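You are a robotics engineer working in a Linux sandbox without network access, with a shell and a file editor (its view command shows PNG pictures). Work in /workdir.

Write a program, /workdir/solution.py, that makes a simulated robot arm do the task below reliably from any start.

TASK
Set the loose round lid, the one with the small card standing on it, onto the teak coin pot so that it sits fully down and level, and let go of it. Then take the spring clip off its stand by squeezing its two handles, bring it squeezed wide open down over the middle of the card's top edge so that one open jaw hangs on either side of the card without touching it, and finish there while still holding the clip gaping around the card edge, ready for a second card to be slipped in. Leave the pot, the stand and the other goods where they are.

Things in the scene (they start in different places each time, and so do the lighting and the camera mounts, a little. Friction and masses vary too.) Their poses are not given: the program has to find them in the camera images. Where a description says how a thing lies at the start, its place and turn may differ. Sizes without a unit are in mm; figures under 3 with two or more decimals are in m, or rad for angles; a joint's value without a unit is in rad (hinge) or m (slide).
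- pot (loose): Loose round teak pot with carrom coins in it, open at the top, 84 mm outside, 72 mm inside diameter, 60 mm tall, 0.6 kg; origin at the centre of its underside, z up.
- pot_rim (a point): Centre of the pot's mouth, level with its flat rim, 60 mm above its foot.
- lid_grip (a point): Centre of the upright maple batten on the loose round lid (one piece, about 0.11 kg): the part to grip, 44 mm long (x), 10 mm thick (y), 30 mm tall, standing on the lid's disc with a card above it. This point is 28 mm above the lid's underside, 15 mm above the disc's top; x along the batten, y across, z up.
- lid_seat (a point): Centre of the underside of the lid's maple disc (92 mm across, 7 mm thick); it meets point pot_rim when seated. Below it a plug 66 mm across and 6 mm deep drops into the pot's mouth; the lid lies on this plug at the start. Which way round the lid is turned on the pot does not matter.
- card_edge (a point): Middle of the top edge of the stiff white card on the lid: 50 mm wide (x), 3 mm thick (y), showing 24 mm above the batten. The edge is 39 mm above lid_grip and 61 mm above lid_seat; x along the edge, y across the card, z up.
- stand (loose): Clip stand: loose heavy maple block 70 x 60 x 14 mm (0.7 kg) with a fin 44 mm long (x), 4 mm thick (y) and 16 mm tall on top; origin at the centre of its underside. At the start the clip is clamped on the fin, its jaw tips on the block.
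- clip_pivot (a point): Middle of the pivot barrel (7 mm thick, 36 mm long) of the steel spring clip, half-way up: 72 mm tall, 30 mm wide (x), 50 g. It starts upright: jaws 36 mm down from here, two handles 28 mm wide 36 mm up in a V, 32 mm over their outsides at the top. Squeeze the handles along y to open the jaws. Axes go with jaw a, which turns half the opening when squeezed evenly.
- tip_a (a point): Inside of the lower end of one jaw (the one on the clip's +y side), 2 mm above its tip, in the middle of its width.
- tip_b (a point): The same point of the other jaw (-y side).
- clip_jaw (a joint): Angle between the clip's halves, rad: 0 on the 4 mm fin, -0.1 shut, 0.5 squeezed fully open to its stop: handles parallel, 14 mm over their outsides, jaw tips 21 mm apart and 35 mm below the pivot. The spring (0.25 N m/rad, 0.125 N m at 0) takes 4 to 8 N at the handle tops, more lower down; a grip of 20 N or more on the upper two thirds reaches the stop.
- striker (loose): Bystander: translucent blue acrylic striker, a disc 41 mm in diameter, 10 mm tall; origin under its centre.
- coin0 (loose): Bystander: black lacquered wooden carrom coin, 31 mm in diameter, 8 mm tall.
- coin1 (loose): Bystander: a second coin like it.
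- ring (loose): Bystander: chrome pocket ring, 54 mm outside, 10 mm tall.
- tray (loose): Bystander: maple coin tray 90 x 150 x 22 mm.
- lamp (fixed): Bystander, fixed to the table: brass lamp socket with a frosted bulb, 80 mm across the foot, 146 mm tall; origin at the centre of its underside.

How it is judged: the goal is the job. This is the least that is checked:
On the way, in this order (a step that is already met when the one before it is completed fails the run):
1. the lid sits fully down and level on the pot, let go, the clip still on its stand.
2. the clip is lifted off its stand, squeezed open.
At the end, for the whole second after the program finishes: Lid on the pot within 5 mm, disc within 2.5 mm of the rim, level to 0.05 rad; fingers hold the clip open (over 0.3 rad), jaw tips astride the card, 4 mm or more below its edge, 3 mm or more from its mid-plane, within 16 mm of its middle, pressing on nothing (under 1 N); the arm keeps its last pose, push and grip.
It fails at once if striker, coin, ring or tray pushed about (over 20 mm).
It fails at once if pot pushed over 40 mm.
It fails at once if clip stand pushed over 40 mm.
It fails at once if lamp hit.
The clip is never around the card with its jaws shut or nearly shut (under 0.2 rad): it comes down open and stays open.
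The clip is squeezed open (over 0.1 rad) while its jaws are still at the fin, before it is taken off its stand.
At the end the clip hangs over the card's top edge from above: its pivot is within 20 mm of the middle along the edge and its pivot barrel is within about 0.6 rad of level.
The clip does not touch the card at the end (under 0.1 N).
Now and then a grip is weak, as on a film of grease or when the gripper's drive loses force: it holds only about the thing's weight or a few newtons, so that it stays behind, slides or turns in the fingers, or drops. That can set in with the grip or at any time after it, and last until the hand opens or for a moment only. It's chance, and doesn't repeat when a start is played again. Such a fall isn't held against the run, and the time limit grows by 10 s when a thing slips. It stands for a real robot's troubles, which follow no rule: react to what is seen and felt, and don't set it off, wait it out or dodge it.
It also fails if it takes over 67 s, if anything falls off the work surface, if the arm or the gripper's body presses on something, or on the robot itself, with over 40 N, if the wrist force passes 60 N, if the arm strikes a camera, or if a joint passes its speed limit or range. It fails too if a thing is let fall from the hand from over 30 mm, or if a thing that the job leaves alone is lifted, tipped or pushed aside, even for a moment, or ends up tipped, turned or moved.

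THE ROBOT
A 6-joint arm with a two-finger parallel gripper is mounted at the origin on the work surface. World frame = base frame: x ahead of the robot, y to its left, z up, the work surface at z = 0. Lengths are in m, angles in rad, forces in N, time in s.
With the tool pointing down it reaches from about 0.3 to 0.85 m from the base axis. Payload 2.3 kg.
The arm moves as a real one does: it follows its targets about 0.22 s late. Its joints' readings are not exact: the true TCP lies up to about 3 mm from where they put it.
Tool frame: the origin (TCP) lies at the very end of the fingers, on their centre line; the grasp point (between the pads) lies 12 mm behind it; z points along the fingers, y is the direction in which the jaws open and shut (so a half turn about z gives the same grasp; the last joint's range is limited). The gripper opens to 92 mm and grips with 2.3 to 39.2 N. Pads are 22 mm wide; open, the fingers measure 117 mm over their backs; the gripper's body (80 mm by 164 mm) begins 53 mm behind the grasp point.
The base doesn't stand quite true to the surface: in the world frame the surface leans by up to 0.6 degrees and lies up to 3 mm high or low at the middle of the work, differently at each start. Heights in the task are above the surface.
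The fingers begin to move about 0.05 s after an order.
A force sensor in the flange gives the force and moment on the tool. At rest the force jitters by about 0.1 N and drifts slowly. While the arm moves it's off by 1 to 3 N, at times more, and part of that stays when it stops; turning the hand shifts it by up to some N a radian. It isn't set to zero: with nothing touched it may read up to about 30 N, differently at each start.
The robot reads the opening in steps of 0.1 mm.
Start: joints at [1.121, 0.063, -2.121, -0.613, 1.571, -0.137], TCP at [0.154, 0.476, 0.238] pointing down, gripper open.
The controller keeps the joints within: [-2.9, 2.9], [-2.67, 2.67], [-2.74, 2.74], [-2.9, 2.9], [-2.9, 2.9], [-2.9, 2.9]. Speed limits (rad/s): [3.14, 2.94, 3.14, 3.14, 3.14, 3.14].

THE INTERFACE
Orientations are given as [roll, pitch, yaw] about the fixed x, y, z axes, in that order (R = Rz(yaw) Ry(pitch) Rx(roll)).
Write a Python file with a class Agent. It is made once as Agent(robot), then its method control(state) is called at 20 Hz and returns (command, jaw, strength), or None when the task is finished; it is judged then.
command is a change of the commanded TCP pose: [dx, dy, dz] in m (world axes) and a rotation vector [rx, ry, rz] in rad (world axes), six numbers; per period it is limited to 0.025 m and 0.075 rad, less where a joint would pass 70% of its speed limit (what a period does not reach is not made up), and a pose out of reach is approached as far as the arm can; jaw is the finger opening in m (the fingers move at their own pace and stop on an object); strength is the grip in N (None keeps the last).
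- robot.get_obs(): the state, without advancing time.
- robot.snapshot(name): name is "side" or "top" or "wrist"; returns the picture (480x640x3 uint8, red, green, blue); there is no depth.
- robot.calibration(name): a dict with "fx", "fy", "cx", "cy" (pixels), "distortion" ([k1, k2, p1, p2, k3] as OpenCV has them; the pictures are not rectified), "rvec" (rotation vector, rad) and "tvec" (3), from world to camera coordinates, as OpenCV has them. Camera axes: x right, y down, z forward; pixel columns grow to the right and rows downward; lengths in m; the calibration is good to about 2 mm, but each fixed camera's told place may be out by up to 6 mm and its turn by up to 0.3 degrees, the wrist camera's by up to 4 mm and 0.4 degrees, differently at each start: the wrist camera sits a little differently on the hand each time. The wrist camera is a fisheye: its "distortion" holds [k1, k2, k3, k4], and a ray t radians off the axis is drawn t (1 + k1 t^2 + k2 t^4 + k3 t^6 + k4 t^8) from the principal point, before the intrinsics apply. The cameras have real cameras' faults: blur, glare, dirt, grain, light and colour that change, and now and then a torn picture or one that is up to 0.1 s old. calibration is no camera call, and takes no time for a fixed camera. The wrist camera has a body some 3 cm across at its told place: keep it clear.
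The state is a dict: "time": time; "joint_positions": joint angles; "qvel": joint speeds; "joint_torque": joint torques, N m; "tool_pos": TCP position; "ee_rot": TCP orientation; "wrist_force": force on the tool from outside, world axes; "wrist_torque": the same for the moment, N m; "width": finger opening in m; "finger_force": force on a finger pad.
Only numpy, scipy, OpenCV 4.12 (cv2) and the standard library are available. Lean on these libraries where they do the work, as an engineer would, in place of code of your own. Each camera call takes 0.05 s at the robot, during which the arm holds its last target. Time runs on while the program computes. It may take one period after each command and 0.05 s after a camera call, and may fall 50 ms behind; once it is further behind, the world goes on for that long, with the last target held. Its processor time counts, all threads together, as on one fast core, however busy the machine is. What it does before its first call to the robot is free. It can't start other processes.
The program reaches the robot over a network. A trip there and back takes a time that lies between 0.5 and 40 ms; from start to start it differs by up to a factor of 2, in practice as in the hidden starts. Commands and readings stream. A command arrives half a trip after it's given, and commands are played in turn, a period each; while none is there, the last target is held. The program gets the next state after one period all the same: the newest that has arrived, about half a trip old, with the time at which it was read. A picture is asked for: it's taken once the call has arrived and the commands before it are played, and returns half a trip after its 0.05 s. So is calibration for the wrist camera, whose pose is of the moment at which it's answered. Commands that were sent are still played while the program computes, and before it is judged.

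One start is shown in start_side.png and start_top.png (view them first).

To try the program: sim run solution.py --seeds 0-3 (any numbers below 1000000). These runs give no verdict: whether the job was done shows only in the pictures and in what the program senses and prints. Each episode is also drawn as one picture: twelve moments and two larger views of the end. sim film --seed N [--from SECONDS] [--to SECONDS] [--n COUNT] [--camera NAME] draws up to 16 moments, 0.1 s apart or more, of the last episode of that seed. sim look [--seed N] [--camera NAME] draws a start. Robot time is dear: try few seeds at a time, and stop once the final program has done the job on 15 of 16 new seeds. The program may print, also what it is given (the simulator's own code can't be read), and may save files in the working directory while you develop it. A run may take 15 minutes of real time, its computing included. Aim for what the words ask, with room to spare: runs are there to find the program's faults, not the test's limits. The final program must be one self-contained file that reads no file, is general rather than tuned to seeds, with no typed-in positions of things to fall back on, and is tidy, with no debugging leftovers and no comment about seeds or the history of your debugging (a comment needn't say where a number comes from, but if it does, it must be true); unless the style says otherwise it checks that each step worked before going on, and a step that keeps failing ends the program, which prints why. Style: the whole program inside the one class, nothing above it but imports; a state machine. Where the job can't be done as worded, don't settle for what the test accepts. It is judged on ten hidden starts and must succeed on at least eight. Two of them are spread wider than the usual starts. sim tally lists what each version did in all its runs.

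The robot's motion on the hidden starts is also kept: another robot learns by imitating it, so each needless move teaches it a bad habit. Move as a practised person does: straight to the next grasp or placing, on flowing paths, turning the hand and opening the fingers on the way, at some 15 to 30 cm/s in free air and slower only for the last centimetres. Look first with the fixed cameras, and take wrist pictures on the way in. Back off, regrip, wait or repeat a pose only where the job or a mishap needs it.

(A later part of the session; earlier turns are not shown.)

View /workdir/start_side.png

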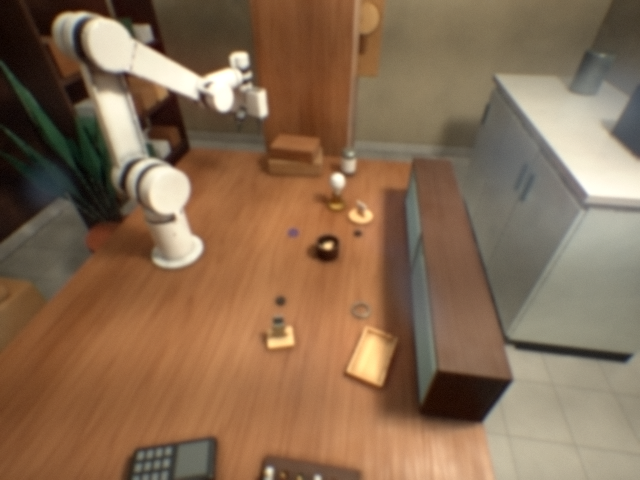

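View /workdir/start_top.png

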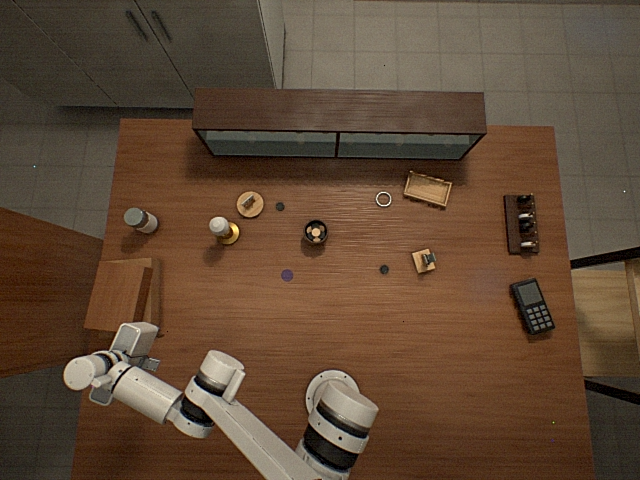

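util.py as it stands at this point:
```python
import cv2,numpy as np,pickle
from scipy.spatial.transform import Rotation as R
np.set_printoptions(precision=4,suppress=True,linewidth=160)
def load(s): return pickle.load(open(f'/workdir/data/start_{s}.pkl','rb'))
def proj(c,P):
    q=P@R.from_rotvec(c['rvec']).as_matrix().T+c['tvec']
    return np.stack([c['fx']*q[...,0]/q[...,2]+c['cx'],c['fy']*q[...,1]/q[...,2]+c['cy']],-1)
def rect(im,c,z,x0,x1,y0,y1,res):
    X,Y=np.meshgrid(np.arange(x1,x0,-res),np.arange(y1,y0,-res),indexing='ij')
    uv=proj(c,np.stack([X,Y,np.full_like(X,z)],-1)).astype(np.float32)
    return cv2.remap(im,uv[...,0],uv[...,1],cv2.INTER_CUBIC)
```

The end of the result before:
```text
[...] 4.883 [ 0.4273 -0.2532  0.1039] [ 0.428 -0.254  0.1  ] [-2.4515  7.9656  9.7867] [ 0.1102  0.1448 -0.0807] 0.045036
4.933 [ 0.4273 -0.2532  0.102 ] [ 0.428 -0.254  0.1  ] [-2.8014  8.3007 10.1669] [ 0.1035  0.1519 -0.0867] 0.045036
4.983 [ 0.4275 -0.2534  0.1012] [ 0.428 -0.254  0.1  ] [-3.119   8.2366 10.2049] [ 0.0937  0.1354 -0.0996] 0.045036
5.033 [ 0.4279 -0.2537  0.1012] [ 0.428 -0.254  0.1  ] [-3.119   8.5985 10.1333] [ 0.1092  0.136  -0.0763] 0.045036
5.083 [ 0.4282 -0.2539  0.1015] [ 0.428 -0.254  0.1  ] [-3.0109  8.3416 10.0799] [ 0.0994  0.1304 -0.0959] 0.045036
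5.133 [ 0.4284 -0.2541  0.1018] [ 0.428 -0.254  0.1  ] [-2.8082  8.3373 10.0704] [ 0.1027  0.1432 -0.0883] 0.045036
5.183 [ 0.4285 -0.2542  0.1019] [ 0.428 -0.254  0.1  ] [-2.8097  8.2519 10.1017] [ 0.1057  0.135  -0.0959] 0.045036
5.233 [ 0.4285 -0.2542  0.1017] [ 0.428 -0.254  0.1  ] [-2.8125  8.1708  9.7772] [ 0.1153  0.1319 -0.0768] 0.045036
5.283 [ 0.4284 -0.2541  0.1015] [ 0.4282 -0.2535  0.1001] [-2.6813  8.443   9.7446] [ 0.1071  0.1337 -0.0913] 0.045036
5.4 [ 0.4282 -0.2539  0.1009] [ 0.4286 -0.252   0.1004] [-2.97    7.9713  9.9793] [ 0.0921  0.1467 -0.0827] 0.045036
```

```bash
cd /workdir; cat > solution.py <<'E'
import cv2
import numpy as np
from scipy.ndimage import gaussian_filter1d, map_coordinates
from scipy.optimize import least_squares
from scipy.spatial import ConvexHull
from scipy.spatial.transform import Rotation


class Agent:
    """Seats the lid on the pot, then holds the squeezed clip astride the lid's card.

    A state machine: each state is a generator that yields one command per period
    and returns the next state. A pose, of the hand (always pointing down) or of a
    thing, is [x, y, z, yaw]; a thing's z is that of the surface it stands on.
    """

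    DT = 0.05
    MAX_TRIES = 4

    # Sizes of the things, m
    LID_R, LID_TOP, PLUG, BATTEN_TOP, CARD_TOP = 0.046, 0.013, 0.006, 0.043, 0.067
    POT_R, MOUTH_R, POT_TOP = 0.042, 0.036, 0.060
    BLOCK, BLOCK_TOP, CLIP_TOP = (0.035, 0.030), 0.014, 0.086
    BULB_R, LAMP_TOP = 0.029, 0.146
    WORK_AREA = (0.26, 0.81, -0.53, 0.53)     # x and y ranges of the free table top

    # Grips: TCP height over the surface, opening on the way in, force
    LID_GRIP_Z, LID_JAW, LID_FORCE = 0.021, 0.042, 25.0
    CLIP_GRIP_Z, CLIP_JAW, CLIP_FORCE = 0.062, 0.056, 35.0
    CLIP_DEPTH = 0.014                        # jaw tips below the card's edge

    # Motion
    CRUISE, ACCEL = 0.27, 0.7
    METRIC = np.array([1.0, 1.0, 1.0, 0.2])   # a radian of yaw counts as 0.2 m of path
    STEP = 0.002

    def __init__(self, robot):
        self.robot = robot
        self.obs = None
        self.track = []                       # recent readings, to date the pictures
        self.target = None                    # commanded hand pose
        self.speed = 0.0
        self.path = self.limits = None
        self.along = 0.0
        self.jaw, self.strength = 0.09, self.LID_FORCE
        self.held = None
        self.tries = {}
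        self.state = self.survey()

    def control(self, state):
        self.record(state)
        while self.state is not None:
            try:
                return next(self.state), self.jaw, self.strength
            except StopIteration as done:
                self.state = done.value() if done.value else None
        return None

    def retry(self, why, state):
        """The state that puts a mishap right, or None once it has happened too often."""
        self.tries[why] = self.tries.get(why, 0) + 1
        if self.tries[why] >= self.MAX_TRIES:
            print(f"{self.obs['time']:.1f} s: giving up, {why}")
            return None
        print(f"{self.obs['time']:.1f} s: {why}")
        return state

    # ------------------------------------------------------------------ states

    def survey(self):
        """Find the things with the top camera."""
        if self.target is None:
            self.target = self.hand()
            self.top_cal = self.robot.calibration("top")
            self.read_wrist_mount()
        if not self.find_things(self.top_view()):
            yield from self.rest(0.2)
            return self.retry("the things are not all to be seen", self.survey)
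        return self.reach_lid

    def reach_lid(self):
        """Bring the open fingers round the batten, looking twice on the way in."""
        self.held, self.jaw = None, self.LID_JAW
        self.plan(self.lid_grip(), drop=0.065)
        yield from self.follow(lambda: self.range_to(self.lid) < 0.10)
        lid = self.see_lid(self.wrist_view(), self.lid, 0.035)
        if lid is not None:
            self.lid = lid
            self.plan(self.lid_grip(), drop=0.065)
        yield from self.follow(lambda: self.target[2] < self.lid[2] + 0.105)
        lid = self.see_lid(self.wrist_view(), self.lid, 0.02)
        if lid is None:
            yield from self.halt()
            return self.retry("the lid is not under the hand", self.survey)
        self.lid = lid
        self.bend(self.lid_grip(self.path[-1, 3]), 0.04)
        yield from self.follow()
        return self.grip_lid

    def grip_lid(self):
        yield from self.rest(0.1)
        yield from self.squeeze(self.LID_FORCE)
        self.held = "lid"
        if not self.holding():
            return self.retry("the batten is not between the fingers", None)
        return self.carry_lid

    def carry_lid(self):
        """Carry the lid to the pot, measuring both in the same wrist pictures."""
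        yaw = self.pot_yaw(self.target)
        seat_z = self.POT_TOP - self.PLUG + self.LID_GRIP_Z
        goal = np.r_[self.pot[:2], self.pot[2] + seat_z + 0.009, yaw]
        self.plan(goal, lift=0.03, drop=0.022, slow=(0.15, 0.11), turn_by=0.12)
        sights = []
        for distance in (0.135, 0.105, 0.08):
            yield from self.follow(lambda: self.range_to(self.pot) < distance and self.hand()[2] > 0.09)
            view = self.wrist_view()
            pot = self.see_pot(view, sights[-1] if sights else self.pot)
            if pot is not None:
                sights.append(pot)
        yield self.advance()
        self.in_hand = self.see_held_lid(view)
        self.pot = np.median(sights, axis=0)
        self.bend(self.seat_pose(yaw) + [0, 0, 0.009, 0], 0.04)
        yield from self.follow()
        return self.seat_lid

    def seat_lid(self):
        seat = self.seat_pose(self.target[3])
        touched = yield from self.press(seat[2] - 0.004)
        print("seat", touched, self.hand() - seat)
        self.lid = self.hand()
        self.lid[:3] += self.turned(self.in_hand, self.lid[3])
        self.held, self.jaw = None, self.CLIP_JAW
        yield from self.rest(0.25)
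        return self.reach_clip

    def reach_clip(self):
        self.plan(self.clip_grip(), lift=0.06, drop=0.045)
        yield from self.follow(lambda: self.hand()[2] > self.lid[2] + 0.04)
        lid = self.see_lid(self.wrist_view(), self.lid, 0.01)
        print("after", lid - self.lid, lid - self.pot)
        yield from self.follow(lambda: self.range_to(self.stand) < 0.10)
        stand = self.see_stand(self.wrist_view(), self.stand, 0.03)
        if stand is not None:
            self.stand = stand
            self.plan(self.clip_grip(), drop=0.045)
        yield from self.follow(lambda: self.target[2] < self.stand[2] + 0.115)
        stand = self.see_stand(self.wrist_view(), self.stand, 0.015)
        self.stand = stand
        self.bend(self.clip_grip(self.path[-1, 3]), 0.025)
        yield from self.follow()
        return self.grip_clip

    def grip_clip(self):
        yield from self.rest(0.15)
        yield from self.squeeze(self.CLIP_FORCE)
        self.held = "clip"
        self.wrist_view()
        if not self.holding():
            return self.retry("the clip is not squeezed open", None)
        return self.carry_clip

    def carry_clip(self):
        goal = self.lid + [0, 0, self.CARD_TOP - self.CLIP_DEPTH + self.CLIP_GRIP_Z - 0.015, 0]
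        goal[3] = self.best_yaw(goal, goal[3] + np.pi * np.arange(-2, 3))
        self.plan(goal, lift=0.035, drop=0.04)
        yield from self.follow(lambda: self.range_to(self.lid) < 0.08)
        self.wrist_view()
        yield from self.follow(lambda: self.range_to(self.lid) < 0.01)
        self.wrist_view()
        yield from self.follow()
        yield from self.rest(0.4)
        self.wrist_view()
        return None

    # ------------------------------------------------------------ hand poses

    def lid_grip(self, yaw=None):
        pose = self.lid + [0, 0, self.LID_GRIP_Z, 0]
        yaws = pose[3] + np.pi * np.arange(-3, 4)
        if yaw is None:
            onward = [abs(self.pot_yaw(np.r_[pose[:3], y]) - y) for y in yaws]
            pose[3] = self.best_yaw(pose, yaws, 0.8 * np.array(onward))
        else:
            pose[3] = yaws[np.argmin(np.abs(yaws - yaw))]
        return pose

    def clip_grip(self, yaw=None):
        pose = self.stand + [0, 0, self.CLIP_GRIP_Z, 0]
        yaws = pose[3] + np.pi * np.arange(-3, 4)
        pose[3] = self.best_yaw(pose, yaws) if yaw is None else yaws[np.argmin(np.abs(yaws - yaw))]
        return pose

    def pot_yaw(self, start):
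        """The hand's yaw at the pot: the camera must lead, or the lid hides the pot."""
        way = self.pot[:2] - start[:2]
        yaws = start[3] + np.arange(-60, 61) * 0.08
        astray = np.abs(self.wrap(yaws - np.arctan2(way[1], way[0])))
        pose = np.r_[self.pot[:2], self.POT_TOP + self.LID_GRIP_Z - self.PLUG, 0]
        return self.best_yaw(pose, yaws, 4 * np.maximum(astray - 0.9, 0), start[3])

    def seat_pose(self, yaw):
        seat = self.pot[:3] + [0, 0, self.POT_TOP - self.PLUG]
        return np.r_[seat - self.turned(self.in_hand, yaw), yaw]

    def best_yaw(self, pose, yaws, extra=0.0, start=None):
        """Of these yaws, the least turn that the last joint and the surroundings allow."""
        start = self.target[3] if start is None else start
        poses = np.tile(pose, (len(yaws), 1))
        poses[:, 3] = yaws
        last_joint = np.arctan2(pose[1], pose[0]) - 0.14 - yaws
        cramped = np.maximum(0.025 - self.clearance(poses), 0)
        cost = np.abs(yaws - start) + extra + 200 * cramped + 100 * (np.abs(last_joint) > 2.75)
        return yaws[np.argmin(cost)]

    # ------------------------------------------------------------ free space

    def hand_parts(self):
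        """Boxes of the hand: centre x, half length in x and y, rounding, underside over the TCP."""
        parts = [(0, 0.012, max(self.jaw, 0.014) / 2 + 0.014, 0, 0.0),
                 (0, 0.040, 0.082, 0, 0.065),
                 (0.070, 0, 0.012, 0.022, 0.130)]
        if self.held == "lid":
            parts.append((0, 0, 0, self.LID_R, -self.LID_GRIP_Z))
        if self.held == "clip":
            parts.append((0, 0.018, 0.012, 0, self.BLOCK_TOP - self.CLIP_GRIP_Z))
        return parts

    def gap(self, poses, part, xy):
        """Horizontal distance from a part of the hand to a point, for each pose."""
        centre, half_x, half_y, rounding, _ = part
        local = self.turned(np.c_[xy - poses[:, :2], np.zeros(len(poses))], -poses[:, 3])
        outside = np.abs(local[:, :2] - [centre, 0]) - [half_x, half_y]
        return np.linalg.norm(np.maximum(outside, 0), axis=1) - rounding

    def clearance(self, poses):
        """Room between the hand and the lamp or the far end of the work area."""
        room = np.full(len(poses), np.inf)
        cos, sin = np.cos(poses[:, 3]), np.sin(poses[:, 3])
        for part in self.hand_parts():
            centre, half_x, half_y, rounding, under = part
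            front = poses[:, 0] + centre * cos + half_x * np.abs(cos) + half_y * np.abs(sin) + rounding
            lamp = np.maximum(self.gap(poses, part, self.lamp[:2]) - self.BULB_R,
                              poses[:, 2] + under - self.LAMP_TOP)
            room = np.minimum(room, np.minimum(lamp, self.WORK_AREA[1] - front))
        return room

    def floor(self, poses):
        """Lowest TCP height at which the hand passes over everything, for each pose."""
        things = [(self.lamp, self.BULB_R + 0.008, self.LAMP_TOP), (self.pot, self.POT_R, self.POT_TOP)]
        if self.held != "lid":
            things.append((self.lid, 0.026, self.CARD_TOP))
        if self.held != "clip":
            things.append((self.stand, 0.024, self.CLIP_TOP))
        low = np.zeros(len(poses))
        for part in self.hand_parts():
            low = np.maximum(low, 0.045 - part[4])
            for thing, radius, height in things:
                near = self.gap(poses, part, thing[:2]) < radius + 0.022
                low[near] = np.maximum(low[near], thing[2] + height + 0.022 - part[4])
        return low

    # ---------------------------------------------------------------- motion

    def plan(self, goal, lift=0.0, drop=0.0, slow=(0.0, 0.0), turn_by=0.03):
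        """Lay a path that rises by lift, arches over what is in the way and sinks by drop.

        slow is a distance from the goal and the speed from there on; the turn of the
        hand is finished at the distance turn_by.
        """
        start = self.target
        span = max(np.linalg.norm(goal[:2] - start[:2]), 1e-3)
        share = np.linspace(0, 1, 80)
        line = start + share[:, None] * (goal - start)
        turn_end = max(1 - turn_by / span, 0.3)
        line[:, 3] = start[3] + np.minimum(share / turn_end, 1) * (goal[3] - start[3])
        low = self.floor(line)
        low[0] = max(low[0] if lift else 0.0, start[2] + lift)
        low[-1] = max(low[-1], goal[2] + drop)
        corners = np.sort(ConvexHull(np.r_[np.c_[share, low], [[0.5, -1.0]]]).vertices)[:-1]
        line[:, 2] = np.interp(share, share[corners], low[corners])
        path = self.resample(np.vstack([start, line, goal]))
        pad = 40
        padded = np.pad(path, ((pad, pad), (0, 0)), "reflect", reflect_type="odd")
        self.path = self.resample(gaussian_filter1d(padded, 0.013 / self.STEP, axis=0)[pad:-pad])
        self.along = 0.0

        away = np.linalg.norm(self.path[:, :3] - goal[:3], axis=1)
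        limits = np.interp(away, [0.01, 0.07, 0.13], [0.05, 0.11, self.CRUISE])
        limits = np.where(away < slow[0], np.minimum(limits, slow[1]), limits)
        bending = np.linalg.norm(np.gradient(np.gradient(self.path[:, :3], axis=0), axis=0), axis=1)
        limits = np.minimum(limits, self.STEP * np.sqrt(1.5 * self.ACCEL / (bending + 1e-9)))
        limits[-1] = 0.02
        for i in range(len(limits) - 2, -1, -1):
            limits[i] = min(limits[i], np.sqrt(limits[i + 1] ** 2 + 2 * self.ACCEL * self.STEP))
        self.limits = limits

    def resample(self, points):
        length = np.r_[0, np.cumsum(np.linalg.norm(np.diff(points, axis=0) * self.METRIC, axis=1))]
        even = np.linspace(0, length[-1], max(int(length[-1] / self.STEP), 2) + 1)
        return np.column_stack([np.interp(even, length, column) for column in points.T])

    def bend(self, goal, within):
        """Ease the rest of the path over to a corrected goal."""
        ahead = np.arange(len(self.path)) - self.along
        share = np.clip(ahead / max(min(within / self.STEP, ahead[-1]), 1e-6), 0, 1)
        self.path = self.path + (share ** 2 * (3 - 2 * share))[:, None] * (goal - self.path[-1])

    def advance(self):
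        """The command for one period along the path."""
        index = np.arange(len(self.path))
        self.speed = min(self.speed + self.ACCEL * self.DT, np.interp(self.along, index, self.limits))
        self.along = min(self.along + self.speed * self.DT / self.STEP, index[-1])
        return self.command(np.array([np.interp(self.along, index, column) for column in self.path.T]))

    def command(self, pose):
        change = np.clip(pose - self.target, [-0.014, -0.014, -0.014, -0.07], [0.014, 0.014, 0.014, 0.07])
        self.target = self.target + change
        return np.r_[change[:3], 0.0, 0.0, change[3]]

    def follow(self, until=lambda: False):
        """Go along the path until the condition holds or the path ends."""
        while self.along < len(self.path) - 1 or np.abs(self.path[-1] - self.target).max() > 1e-6:
            yield self.advance()
            if until():
                return

    def halt(self):
        self.speed = 0.0
        yield from self.rest(0.3)

    def rest(self, seconds):
        self.speed = 0.0
        for _ in range(round(seconds / self.DT)):
            yield np.zeros(6)

    def press(self, lowest):
        """Sink slowly until something bears the load; True if it does."""
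        free = np.median([o["wrist_force"][2] for o in self.track[-5:]])
        waited = 0
        while waited < 7:
            waited += self.target[2] <= lowest + 1e-6
            yield self.command(np.r_[self.target[:2], max(self.target[2] - 0.015 * self.DT, lowest), self.target[3]])
            if self.obs["wrist_force"][2] - free > 3.5:
                yield self.command(np.r_[self.target[:2], self.hand()[2], self.target[3]])
                return True
        return False

    def squeeze(self, force):
        """Shut the fingers and wait until they stand still."""
        self.jaw, self.strength = 0.0, force
        yield from self.rest(0.2)
        for _ in range(30):
            before = self.obs["width"]
            yield np.zeros(6)
            if abs(self.obs["width"] - before) < 0.0003 and self.obs["finger_force"] > 1:
                return

    # -------------------------------------------------------------- readings

    def record(self, obs):
        self.obs = obs
        if not self.track or obs["time"] > self.track[-1]["time"]:
            self.track = self.track[-19:] + [obs]

    def hand(self):
        yaw = self.obs["ee_rot"][2]
        if self.target is not None:
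            yaw = self.target[3] + self.wrap(yaw - self.target[3])
        return np.r_[self.obs["tool_pos"], yaw]

    def range_to(self, thing):
        return np.linalg.norm(self.obs["tool_pos"][:2] - thing[:2])

    def holding(self):
        low, high = (0.008, 0.0125) if self.held == "lid" else (0.011, 0.017)
        return low < self.obs["width"] < high

    @staticmethod
    def wrap(angle):
        return (angle + np.pi) % (2 * np.pi) - np.pi

    @staticmethod
    def turned(points, yaw):
        x, y, z = np.moveaxis(np.asarray(points), -1, 0)
        cos, sin = np.cos(yaw), np.sin(yaw)
        return np.stack(np.broadcast_arrays(cos * x - sin * y, sin * x + cos * y, z), axis=-1)

    # --------------------------------------------------------------- cameras

    def read_wrist_mount(self):
        self.wrist_cal = self.robot.calibration("wrist")
        to_camera = Rotation.from_rotvec(self.wrist_cal["rvec"])
        self.mount = (to_camera * Rotation.from_euler("xyz", self.obs["ee_rot"]),
                      to_camera.apply(self.obs["tool_pos"]) + self.wrist_cal["tvec"])

    @staticmethod
    def make_view(picture, cal, turn, shift):
        """A picture, on a log scale, with the camera that took it."""
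        return {"log": cv2.log(picture.astype(np.float32) + 8), "turn": turn, "shift": np.asarray(shift, float),
                "K": np.array([[cal["fx"], 0, cal["cx"]], [0, cal["fy"], cal["cy"]], [0, 0, 1.0]]),
                "D": np.asarray(cal["distortion"], float), "free": np.ones(picture.shape[:2], np.uint8)}

    def top_view(self):
        picture = np.mean([self.robot.snapshot("top") for _ in range(2)], axis=0, dtype=np.float32)
        return self.make_view(picture, self.top_cal, Rotation.from_rotvec(self.top_cal["rvec"]), self.top_cal["tvec"])

    def wrist_view(self):
        picture = self.robot.snapshot("wrist")
        self.record(self.robot.get_obs())
        return self.place_view(picture, self.track)

    def place_view(self, picture, track):
        """A wrist view, posed where the hand was when the camera call began."""
        times = [o["time"] for o in track]
        readings = np.array([np.r_[o["tool_pos"], o["ee_rot"]] for o in track])
        readings[:, 3:] = np.unwrap(readings[:, 3:], axis=0)
        tool = np.array([np.interp(times[-1] - self.DT, times, column) for column in readings.T])
        tool_turn = Rotation.from_euler("xyz", tool[3:])
        turn = self.mount[0] * tool_turn.inv()
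        view = self.make_view(picture, self.wrist_cal, turn, self.mount[1] - turn.apply(tool[:3]))
        view["hand"] = tool[[0, 1, 2, 5]]
        view["free"][330:] = 0                # the gripper's body
        for side in (-1, 1):
            finger = [(x, side * (track[-1]["width"] / 2 + y), z)
                      for z, half, thick in ((0.002, 0.012, 0.010), (-0.05, 0.016, 0.022))
                      for x in (-half, half) for y in (-0.003, thick)]
            self.blank(view, tool[:3] + tool_turn.apply(finger))
        return view

    def blank(self, view, points):
        """Mark the part of a view that these points enclose as hidden."""
        cv2.fillConvexPoly(view["free"], cv2.convexHull(self.project(view, points).round().astype(np.int32)), 0)

    @staticmethod
    def lens(view):
        return cv2.fisheye if len(view["D"]) == 4 else cv2

    def project(self, view, points):
        flat = np.ascontiguousarray(points, float).reshape(-1, 1, 3)
        pixels = self.lens(view).projectPoints(flat, view["turn"].as_rotvec(), view["shift"], view["K"], view["D"])[0]
        return pixels.reshape(np.shape(points)[:-1] + (2,))

    @staticmethod
    def sample(image, pixels, order=1):
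        return map_coordinates(image, [pixels[..., 1], pixels[..., 0]], order=order, mode="nearest")

    def sheet(self, view, area, z, cell, channel=1):
        """One colour of a view redrawn on the level plane at z, and what of it is free."""
        turn = view["turn"].as_matrix()
        to_ray = np.column_stack([turn[:, 0] * cell, turn[:, 1] * cell, turn @ [area[0], area[2], z] + view["shift"]])
        size = (round((area[1] - area[0]) / cell), round((area[3] - area[2]) / cell))
        maps = self.lens(view).initUndistortRectifyMap(view["K"], view["D"], np.linalg.inv(to_ray), np.eye(3),
                                                       size, cv2.CV_32FC1)
        image = cv2.remap(cv2.extractChannel(view["log"], channel), *maps, cv2.INTER_LINEAR,
                          borderMode=cv2.BORDER_REPLICATE)
        return image, cv2.remap(view["free"], *maps, cv2.INTER_NEAREST)

    def slopes(self, view, area, z, cell, channel=1):
        """Direction of the brightness gradient on a sheet, faded out where it is weak."""
        image, free = self.sheet(view, area, z, cell, channel)
        image = cv2.GaussianBlur(image, (0, 0), 0.9)
        gx, gy = cv2.Sobel(image, -1, 1, 0), cv2.Sobel(image, -1, 0, 1)
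        size = cv2.magnitude(gx, gy)
        weight = free / np.sqrt(size ** 2 + (2 * np.median(size[::3, ::3])) ** 2 + 1e-6)
        return gx * weight, gy * weight

    # -------------------------------------------------------------- outlines
    # An outline is rows of x, y, z and the level unit vector to its brighter side.

    @staticmethod
    def circle(radius, z, bright_inside=True, count=72):
        angle = np.linspace(0, 2 * np.pi, count, endpoint=False)
        out = np.c_[np.cos(angle), np.sin(angle), np.zeros(count)]
        return np.c_[radius * out + [0, 0, z], -out if bright_inside else out]

    def block_outline(self):
        run = np.linspace(-0.85, 0.85, 18)
        sides = [np.c_[np.full(18, self.BLOCK[k % 2]), run * self.BLOCK[1 - k % 2], np.full(18, self.BLOCK_TOP),
                       np.tile([-1.0, 0, 0], (18, 1))] for k in range(4)]
        return np.vstack([self.turn_outline(side, k * np.pi / 2) for k, side in enumerate(sides)])

    def rim_outline(self):
        return np.r_[self.circle(self.POT_R, self.POT_TOP, False), self.circle(self.MOUTH_R, self.POT_TOP, False)]

    def turn_outline(self, outline, yaw):
        return np.c_[self.turned(outline[:, :3], yaw), self.turned(outline[:, 3:], yaw)]

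    @staticmethod
    def agreement(slopes, outline, cell):
        """How well the gradients follow the outline (-1 to 1), for each place of its origin."""
        offsets = np.round(outline[:, :2] / cell).astype(int)
        reach = np.abs(offsets).max()
        rows, columns = slopes[0].shape
        padded = [np.pad(slope, reach) for slope in slopes]
        total = np.zeros((rows, columns), np.float32)
        for (i, j), normal in zip(offsets + reach, outline[:, 3:5] / len(outline)):
            for slope, weight in zip(padded, normal):
                cv2.scaleAdd(slope[j:j + rows, i:i + columns], weight, total, total)
        return total

    @staticmethod
    def peak(score, area, cell):
        _, best, _, (i, j) = cv2.minMaxLoc(score)
        return np.array([area[0] + i * cell, area[2] + j * cell]), best

    def search(self, view, outline, guess, reach, yaws=(0.0,)):
        """The best place and yaw for an outline within reach of a guess."""
        cell = 0.0015
        half = reach + np.linalg.norm(outline[:, :2], axis=1).max()
        area = np.repeat(guess[:2], 2) + [-half, half, -half, half]
        slopes = self.slopes(view, area, guess[2] + outline[0, 2], cell)
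        rim = round((half - reach) / cell)
        found = [self.peak(self.agreement(slopes, self.turn_outline(outline, yaw), cell)[rim:-rim, rim:-rim],
                           area + rim * cell, cell) for yaw in yaws]
        best = np.argmax([score for _, score in found])
        return np.r_[found[best][0], guess[2], yaws[best]], found[best][1]

    def fit(self, view, outline, pose, turns=False, slack=0.006):
        """Refine a pose on the picture's edges; also gives the share of the outline that fits."""
        image = cv2.GaussianBlur(cv2.extractChannel(view["log"], 1), (0, 0), 0.8)
        image = cv2.exp(image)
        prior = pose.copy()
        stiffness = np.array([0, 0, 2 / slack, 0 if turns else 1e3])
        tangent = np.cross([0, 0, 1.0], outline[:, 3:])

        def pixels(p, points):
            return self.project(view, p[:3] + self.turned(points, p[3]))

        for window in (3.5, 2.0):
            at = pixels(pose, outline[:, :3])
            run = pixels(pose, outline[:, :3] + 0.001 * tangent) - at
            normal = run[:, ::-1] * [-1, 1] / np.linalg.norm(run, axis=1, keepdims=True)
            offsets = np.arange(-window, window + 0.01, 0.25)
            ahead = at[:, None] + (offsets[:, None] + 0.75) * normal[:, None]
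            rise = self.sample(image, ahead) - self.sample(image, ahead - 1.5 * normal[:, None])
            rise = gaussian_filter1d(rise, 1.5, axis=1, mode="nearest")
            best = rise.argmax(axis=1)
            free = self.sample(view["free"], at, 0) > 0
            good = free & (best > 0) & (best < len(offsets) - 1) & (rise.max(axis=1) > 2)
            if good.sum() < 15:
                return pose, 0.0
            edge, normal = (at + offsets[best, None] * normal)[good], normal[good]

            def misfit(p):
                return ((pixels(p, outline[good, :3]) - edge) * normal).sum(axis=1)

            pose = least_squares(lambda p: np.r_[misfit(p), 0.25 * stiffness * (p - prior)], pose, loss="cauchy",
                                 f_scale=window / 4, x_scale=[1e-3, 1e-3, 1e-3, 0.03], ftol=1e-3, max_nfev=10).x
        return pose, (np.abs(misfit(pose)) < 0.8).sum() / max(free.sum(), len(outline) / 2)

    def card_yaw(self, view, lid):
        """The yaw at which the card's white edge and the batten's edges show best."""
        yaws = np.arange(0, np.pi, 0.035)
        blue = cv2.GaussianBlur(cv2.extractChannel(view["log"], 2), (0, 0), 0.6)
        step = max(np.linalg.norm(view["turn"].apply(lid[:3]) + view["shift"]) / view["K"][0, 0], 0.001)

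        def line(y, z):
            points = np.c_[np.linspace(-0.021, 0.021, 12), np.full(12, y), np.full(12, z)]
            return self.sample(blue, self.project(view, lid[:3] + self.turned(points, yaws[:, None])))

        edge = line(0, self.CARD_TOP)
        score = np.percentile(edge, 25, axis=1)
        for side in (-1, 1):
            score += 0.7 * np.median(edge - line(side * (0.0015 + 1.3 * step), self.CARD_TOP), axis=1)
        return yaws[np.argmax(gaussian_filter1d(score, 1.0, mode="wrap"))]

    # ---------------------------------------------------------------- things

    def find_things(self, view):
        """Place the lid, pot, lamp and stand from a top view; False if one is not clear."""
        area, cell = self.WORK_AREA, 0.003
        taken = []

        def claim(score):
            for xy in taken:
                cv2.circle(score, tuple(int(v) for v in (xy - area[::2]) / cell), round(0.07 / cell), -1, -1)
            xy, best = self.peak(score, area, cell)
            taken.append(xy)
            return np.r_[xy, 0.0, 0.0], best

        def rings(z, radius, bright, channel=1):
            return self.agreement(self.slopes(view, area, z, cell, channel), self.circle(radius, z, bright, 36), cell)

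        self.lid, lid_score = claim(rings(self.LID_TOP, self.LID_R, True))
        self.pot, pot_score = claim((rings(0.055, 0.039, False) + rings(0.03, 0.014, True)) / 2)
        self.lamp, lamp_score = claim(rings(self.LAMP_TOP - self.BULB_R, self.BULB_R, True, 2))
        slopes = self.slopes(view, area, self.BLOCK_TOP, cell)
        yaws = np.arange(0, np.pi, np.pi / 12)
        block = self.block_outline()
        self.stand, _ = claim(np.max([self.agreement(slopes, self.turn_outline(block[::3], yaw), cell)
                                      for yaw in yaws], axis=0))
        self.stand, stand_score = self.search(view, block, self.stand, 0.008, np.arange(0, np.pi, np.pi / 24))
        self.lid = self.search(view, self.circle(self.LID_R, self.LID_TOP), self.lid, 0.006)[0]
        self.lid[3] = self.card_yaw(view, self.lid)
        print("top", self.lid, self.pot, self.lamp, self.stand, np.round([lid_score, pot_score, lamp_score, stand_score], 2))
        return min(lid_score, pot_score, lamp_score, stand_score) > 0.45

    def see_lid(self, view, guess, reach):
        disc = self.circle(self.LID_R, self.LID_TOP)
        lid, score = self.search(view, disc, guess, reach)
        lid, share = self.fit(view, disc, lid)
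        lid[3] = self.card_yaw(view, lid)
        print("lid", lid, round(score, 2), round(share, 2))
        return lid if share > 0.5 else None

    def see_held_lid(self, view):
        """Where the underside of the held lid is, from the TCP, in the hand's level axes."""
        hand = view["hand"]
        disc = self.circle(self.LID_R, self.LID_TOP)
        view["free"] = view["unhidden"]
        lid, score = self.search(view, disc, hand - [0, 0, self.LID_GRIP_Z, 0], 0.012)
        lid, share = self.fit(view, disc, lid)
        print("held", self.turned(lid[:3] - hand[:3], -hand[3]), round(score, 2), round(share, 2))
        return self.turned(lid[:3] - hand[:3], -hand[3])

    def see_pot(self, view, guess):
        view["unhidden"] = view["free"].copy()
        self.blank(view, view["hand"][:3] + self.circle(self.LID_R + 0.007, self.LID_TOP - self.LID_GRIP_Z)[:, :3])
        pot, score = self.search(view, self.rim_outline(), guess, 0.02)
        pot, share = self.fit(view, self.rim_outline(), pot)
        print("pot", pot, round(score, 2), round(share, 2))
        return pot if share > 0.3 else None

    def see_stand(self, view, guess, reach):
        yaws = guess[3] + np.r_[-0.13, 0, 0.13, np.pi / 2 - 0.13, np.pi / 2, np.pi / 2 + 0.13]
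        stand, score = self.search(view, self.block_outline(), guess, reach, yaws)
        stand, share = self.fit(view, self.block_outline(), stand, turns=True)
        print("stand", stand, round(score, 2), round(share, 2))
        return stand if share > 0.4 else None
E
cat > toptest.py <<'E'
from util import *
import time,sys
from solution import Agent
out=[]
for s in range(24):
    d=load(s);im=np.mean(d['top'][:2],0).astype(np.float32);c=d['top_cal']
    a=Agent(None);t=time.process_time();v=a.make_view(im,c,R.from_rotvec(c['rvec']),c['tvec']);a.find_things(v);print('   t',time.process_time()-t)
    row=[]
    for p,z in zip((a.lid,a.pot,a.stand),(.067,.06,.014)):
        x,y=p[:2];v=rect(im,c,z,x-.06,x+.0599,y-.06,y+.0599,.001)[...,::-1];v=np.clip(v*130/v.mean(),0,255).astype(np.uint8).copy();row.append(v)
    cv2.circle(row[1],(60,60),42,(0,255,0))
    for r in (-1,1): cv2.line(row[0],*[(int(60-r*k*np.sin(a.lid[3])),int(60-r*k*np.cos(a.lid[3]))) for k in (28,50)],(0,255,0))
    for p in a.turn_outline(a.block_outline(),a.stand[3]): row[2][int(60-p[0]*1e3),int(60-p[1]*1e3)]=(0,255,0)
    out.append(np.hstack(row))
cv2.imwrite('m.png',np.vstack([np.hstack(out[i:i+4]) for i in range(0,24,4)]))
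E
OMP_NUM_THREADS=1 OPENCV_FOR_THREADS_NUM=1 python3 toptest.py
```

View /workdir/m.png

```text
top [0.5995 0.1875 0.     2.205 ] [ 0.419 -0.314  0.     0.   ] [0.605 0.427 0.    0.   ] [ 0.4982 -0.0338  0.      1.1781] [0.93 0.9  0.96 0.82]
   t 0.04161331199999996
top [ 0.5185 -0.2175  0.      1.225 ] [0.401 0.184 0.    0.   ] [0.614 0.331 0.    0.   ] [0.5897 0.1072 0.     2.2253] [0.99 0.85 0.97 0.75]
   t 0.03740492900000003
top [0.5395 0.264  0.     1.82  ] [ 0.623 -0.116  0.     0.   ] [0.683 0.298 0.    0.   ] [ 0.5417 -0.2603  0.      2.4871] [0.99 0.84 0.87 0.86]
   t 0.03953130100000002
top [ 0.4915 -0.3765  0.      0.63  ] [0.392 0.334 0.    0.   ] [0.572 0.304 0.    0.   ] [ 0.5717 -0.0128  0.      2.7489] [0.99 0.79 0.81 0.9 ]
   t 0.03716824799999996
top [0.538  0.1275 0.     1.855 ] [0.59  0.001 0.    0.   ] [0.584 0.349 0.    0.   ] [ 0.5117 -0.1688  0.      1.8326] [0.98 0.9  0.98 0.83]
   t 0.03929884000000006
top [ 0.6775 -0.0015  0.      2.17  ] [ 0.476 -0.209  0.     0.   ] [0.575 0.442 0.    0.   ] [0.4112 0.3442 0.     0.2618] [0.99 0.91 0.97 0.76]
   t 0.03793895000000003
top [0.4435 0.0285 0.     1.82  ] [ 0.578 -0.26   0.     0.   ] [0.608 0.361 0.    0.   ] [0.5387 0.1927 0.     0.    ] [0.98 0.87 0.96 0.89]
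   t 0.036888547999999965
top [0.4795 0.18   0.     2.695 ] [ 0.464 -0.341  0.     0.   ] [0.536 0.37  0.    0.   ] [0.6002 0.0712 0.     0.7854] [0.98 0.8  0.89 0.78]
   t 0.03706885800000004
top [ 0.427  -0.2535  0.      0.21  ] [0.44  0.073 0.    0.   ] [0.56  0.313 0.    0.   ] [0.5582 0.1732 0.     0.3927] [0.99 0.94 0.99 0.93]
   t 0.03664609800000007
top [0.4225 0.357  0.     1.89  ] [ 0.509 -0.245  0.     0.   ] [0.527 0.268 0.    0.   ] [ 0.6797 -0.0848  0.      0.7854] [0.95 0.93 0.95 0.72]
   t 0.03660921700000008
top [0.5935 0.2865 0.     2.625 ] [ 0.437 -0.221  0.     0.   ] [0.563 0.4   0.    0.   ] [ 0.5612 -0.0398  0.      0.5236] [0.99 0.94 0.97 0.9 ]
   t 0.03582655700000004
top [ 0.628  -0.2475  0.      0.665 ] [ 0.401 -0.113  0.     0.   ] [0.656 0.331 0.    0.   ] [0.5162 0.2827 0.     0.6545] [0.99 0.84 0.99 0.82]
   t 0.03517141700000004
top [0.5605 0.1725 0.     0.63  ] [ 0.5  -0.17  0.    0.  ] [0.602 0.337 0.    0.   ] [0.4307 0.1432 0.     0.2618] [0.98 0.81 0.96 0.92]
   t 0.036265718
top [0.4645 0.417  0.     0.21  ] [ 0.491 -0.203  0.     0.   ] [0.632 0.34  0.    0.   ] [ 0.5942 -0.0608  0.      0.2618] [0.93 0.89 0.92 0.94]
   t 0.03649734800000004
top [ 0.5545 -0.255   0.      0.595 ] [0.422 0.157 0.    0.   ] [0.596 0.373 0.    0.   ] [ 0.6932 -0.0788  0.      1.1781] [0.97 0.88 0.92 0.78]
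   t 0.03653932799999993
top [ 0.5575 -0.1815  0.      2.03  ] [0.674 0.013 0.    0.   ] [0.542 0.322 0.    0.   ] [0.5792 0.1822 0.     1.8326] [0.98 0.72 0.96 0.74]
   t 0.03628760799999986
top [0.5395 0.2025 0.     2.135 ] [ 0.359 -0.302  0.     0.   ] [0.602 0.421 0.    0.   ] [0.6377 0.0262 0.     2.618 ] [0.95 0.67 0.97 0.88]
   t 0.03634932799999979
top [ 0.502  -0.2385  0.      0.14  ] [ 0.599 -0.14   0.     0.   ] [0.53  0.331 0.    0.   ] [0.5252 0.2077 0.     0.2618] [0.98 0.83 0.96 0.87]
   t 0.03601890799999996
top [ 0.3865 -0.2235  0.      2.24  ] [ 0.512 -0.011  0.     0.   ] [0.497 0.427 0.    0.   ] [0.5717 0.2947 0.     0.7854] [0.94 0.92 0.98 0.69]
   t 0.035256656999999914
top [ 0.5155 -0.216   0.      0.07  ] [0.464 0.196 0.    0.   ] [0.662 0.286 0.    0.   ] [0.4442 0.0712 0.     2.7489] [0.91 0.87 0.97 0.81]
   t 0.03758760900000002
top [ 0.4465 -0.3735  0.      1.995 ] [ 0.5   -0.044  0.     0.   ] [0.596 0.394 0.    0.   ] [0.5687 0.1297 0.     2.8798] [0.98 0.93 0.99 0.93]
   t 0.03723726900000002
top [0.7135 0.066  0.     3.115 ] [ 0.41 -0.35  0.    0.  ] [0.689 0.28  0.    0.   ] [ 0.6572 -0.3788  0.      2.7489] [0.96 0.85 0.94 0.61]
   t 0.03663952800000003
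top [0.5905 0.0765 0.     0.21  ] [ 0.431 -0.257  0.     0.   ] [0.602 0.415 0.    0.   ] [0.4682 0.3802 0.     2.3562] [0.99 0.87 0.86 0.78]
   t 0.040748661999999936
top [0.4795 0.24   0.     2.03  ] [ 0.707 -0.038  0.     0.   ] [0.581 0.352 0.    0.   ] [ 0.4142 -0.2363  0.      1.9635] [0.99 0.67 0.97 0.89]
   t 0.04033221000000009
```

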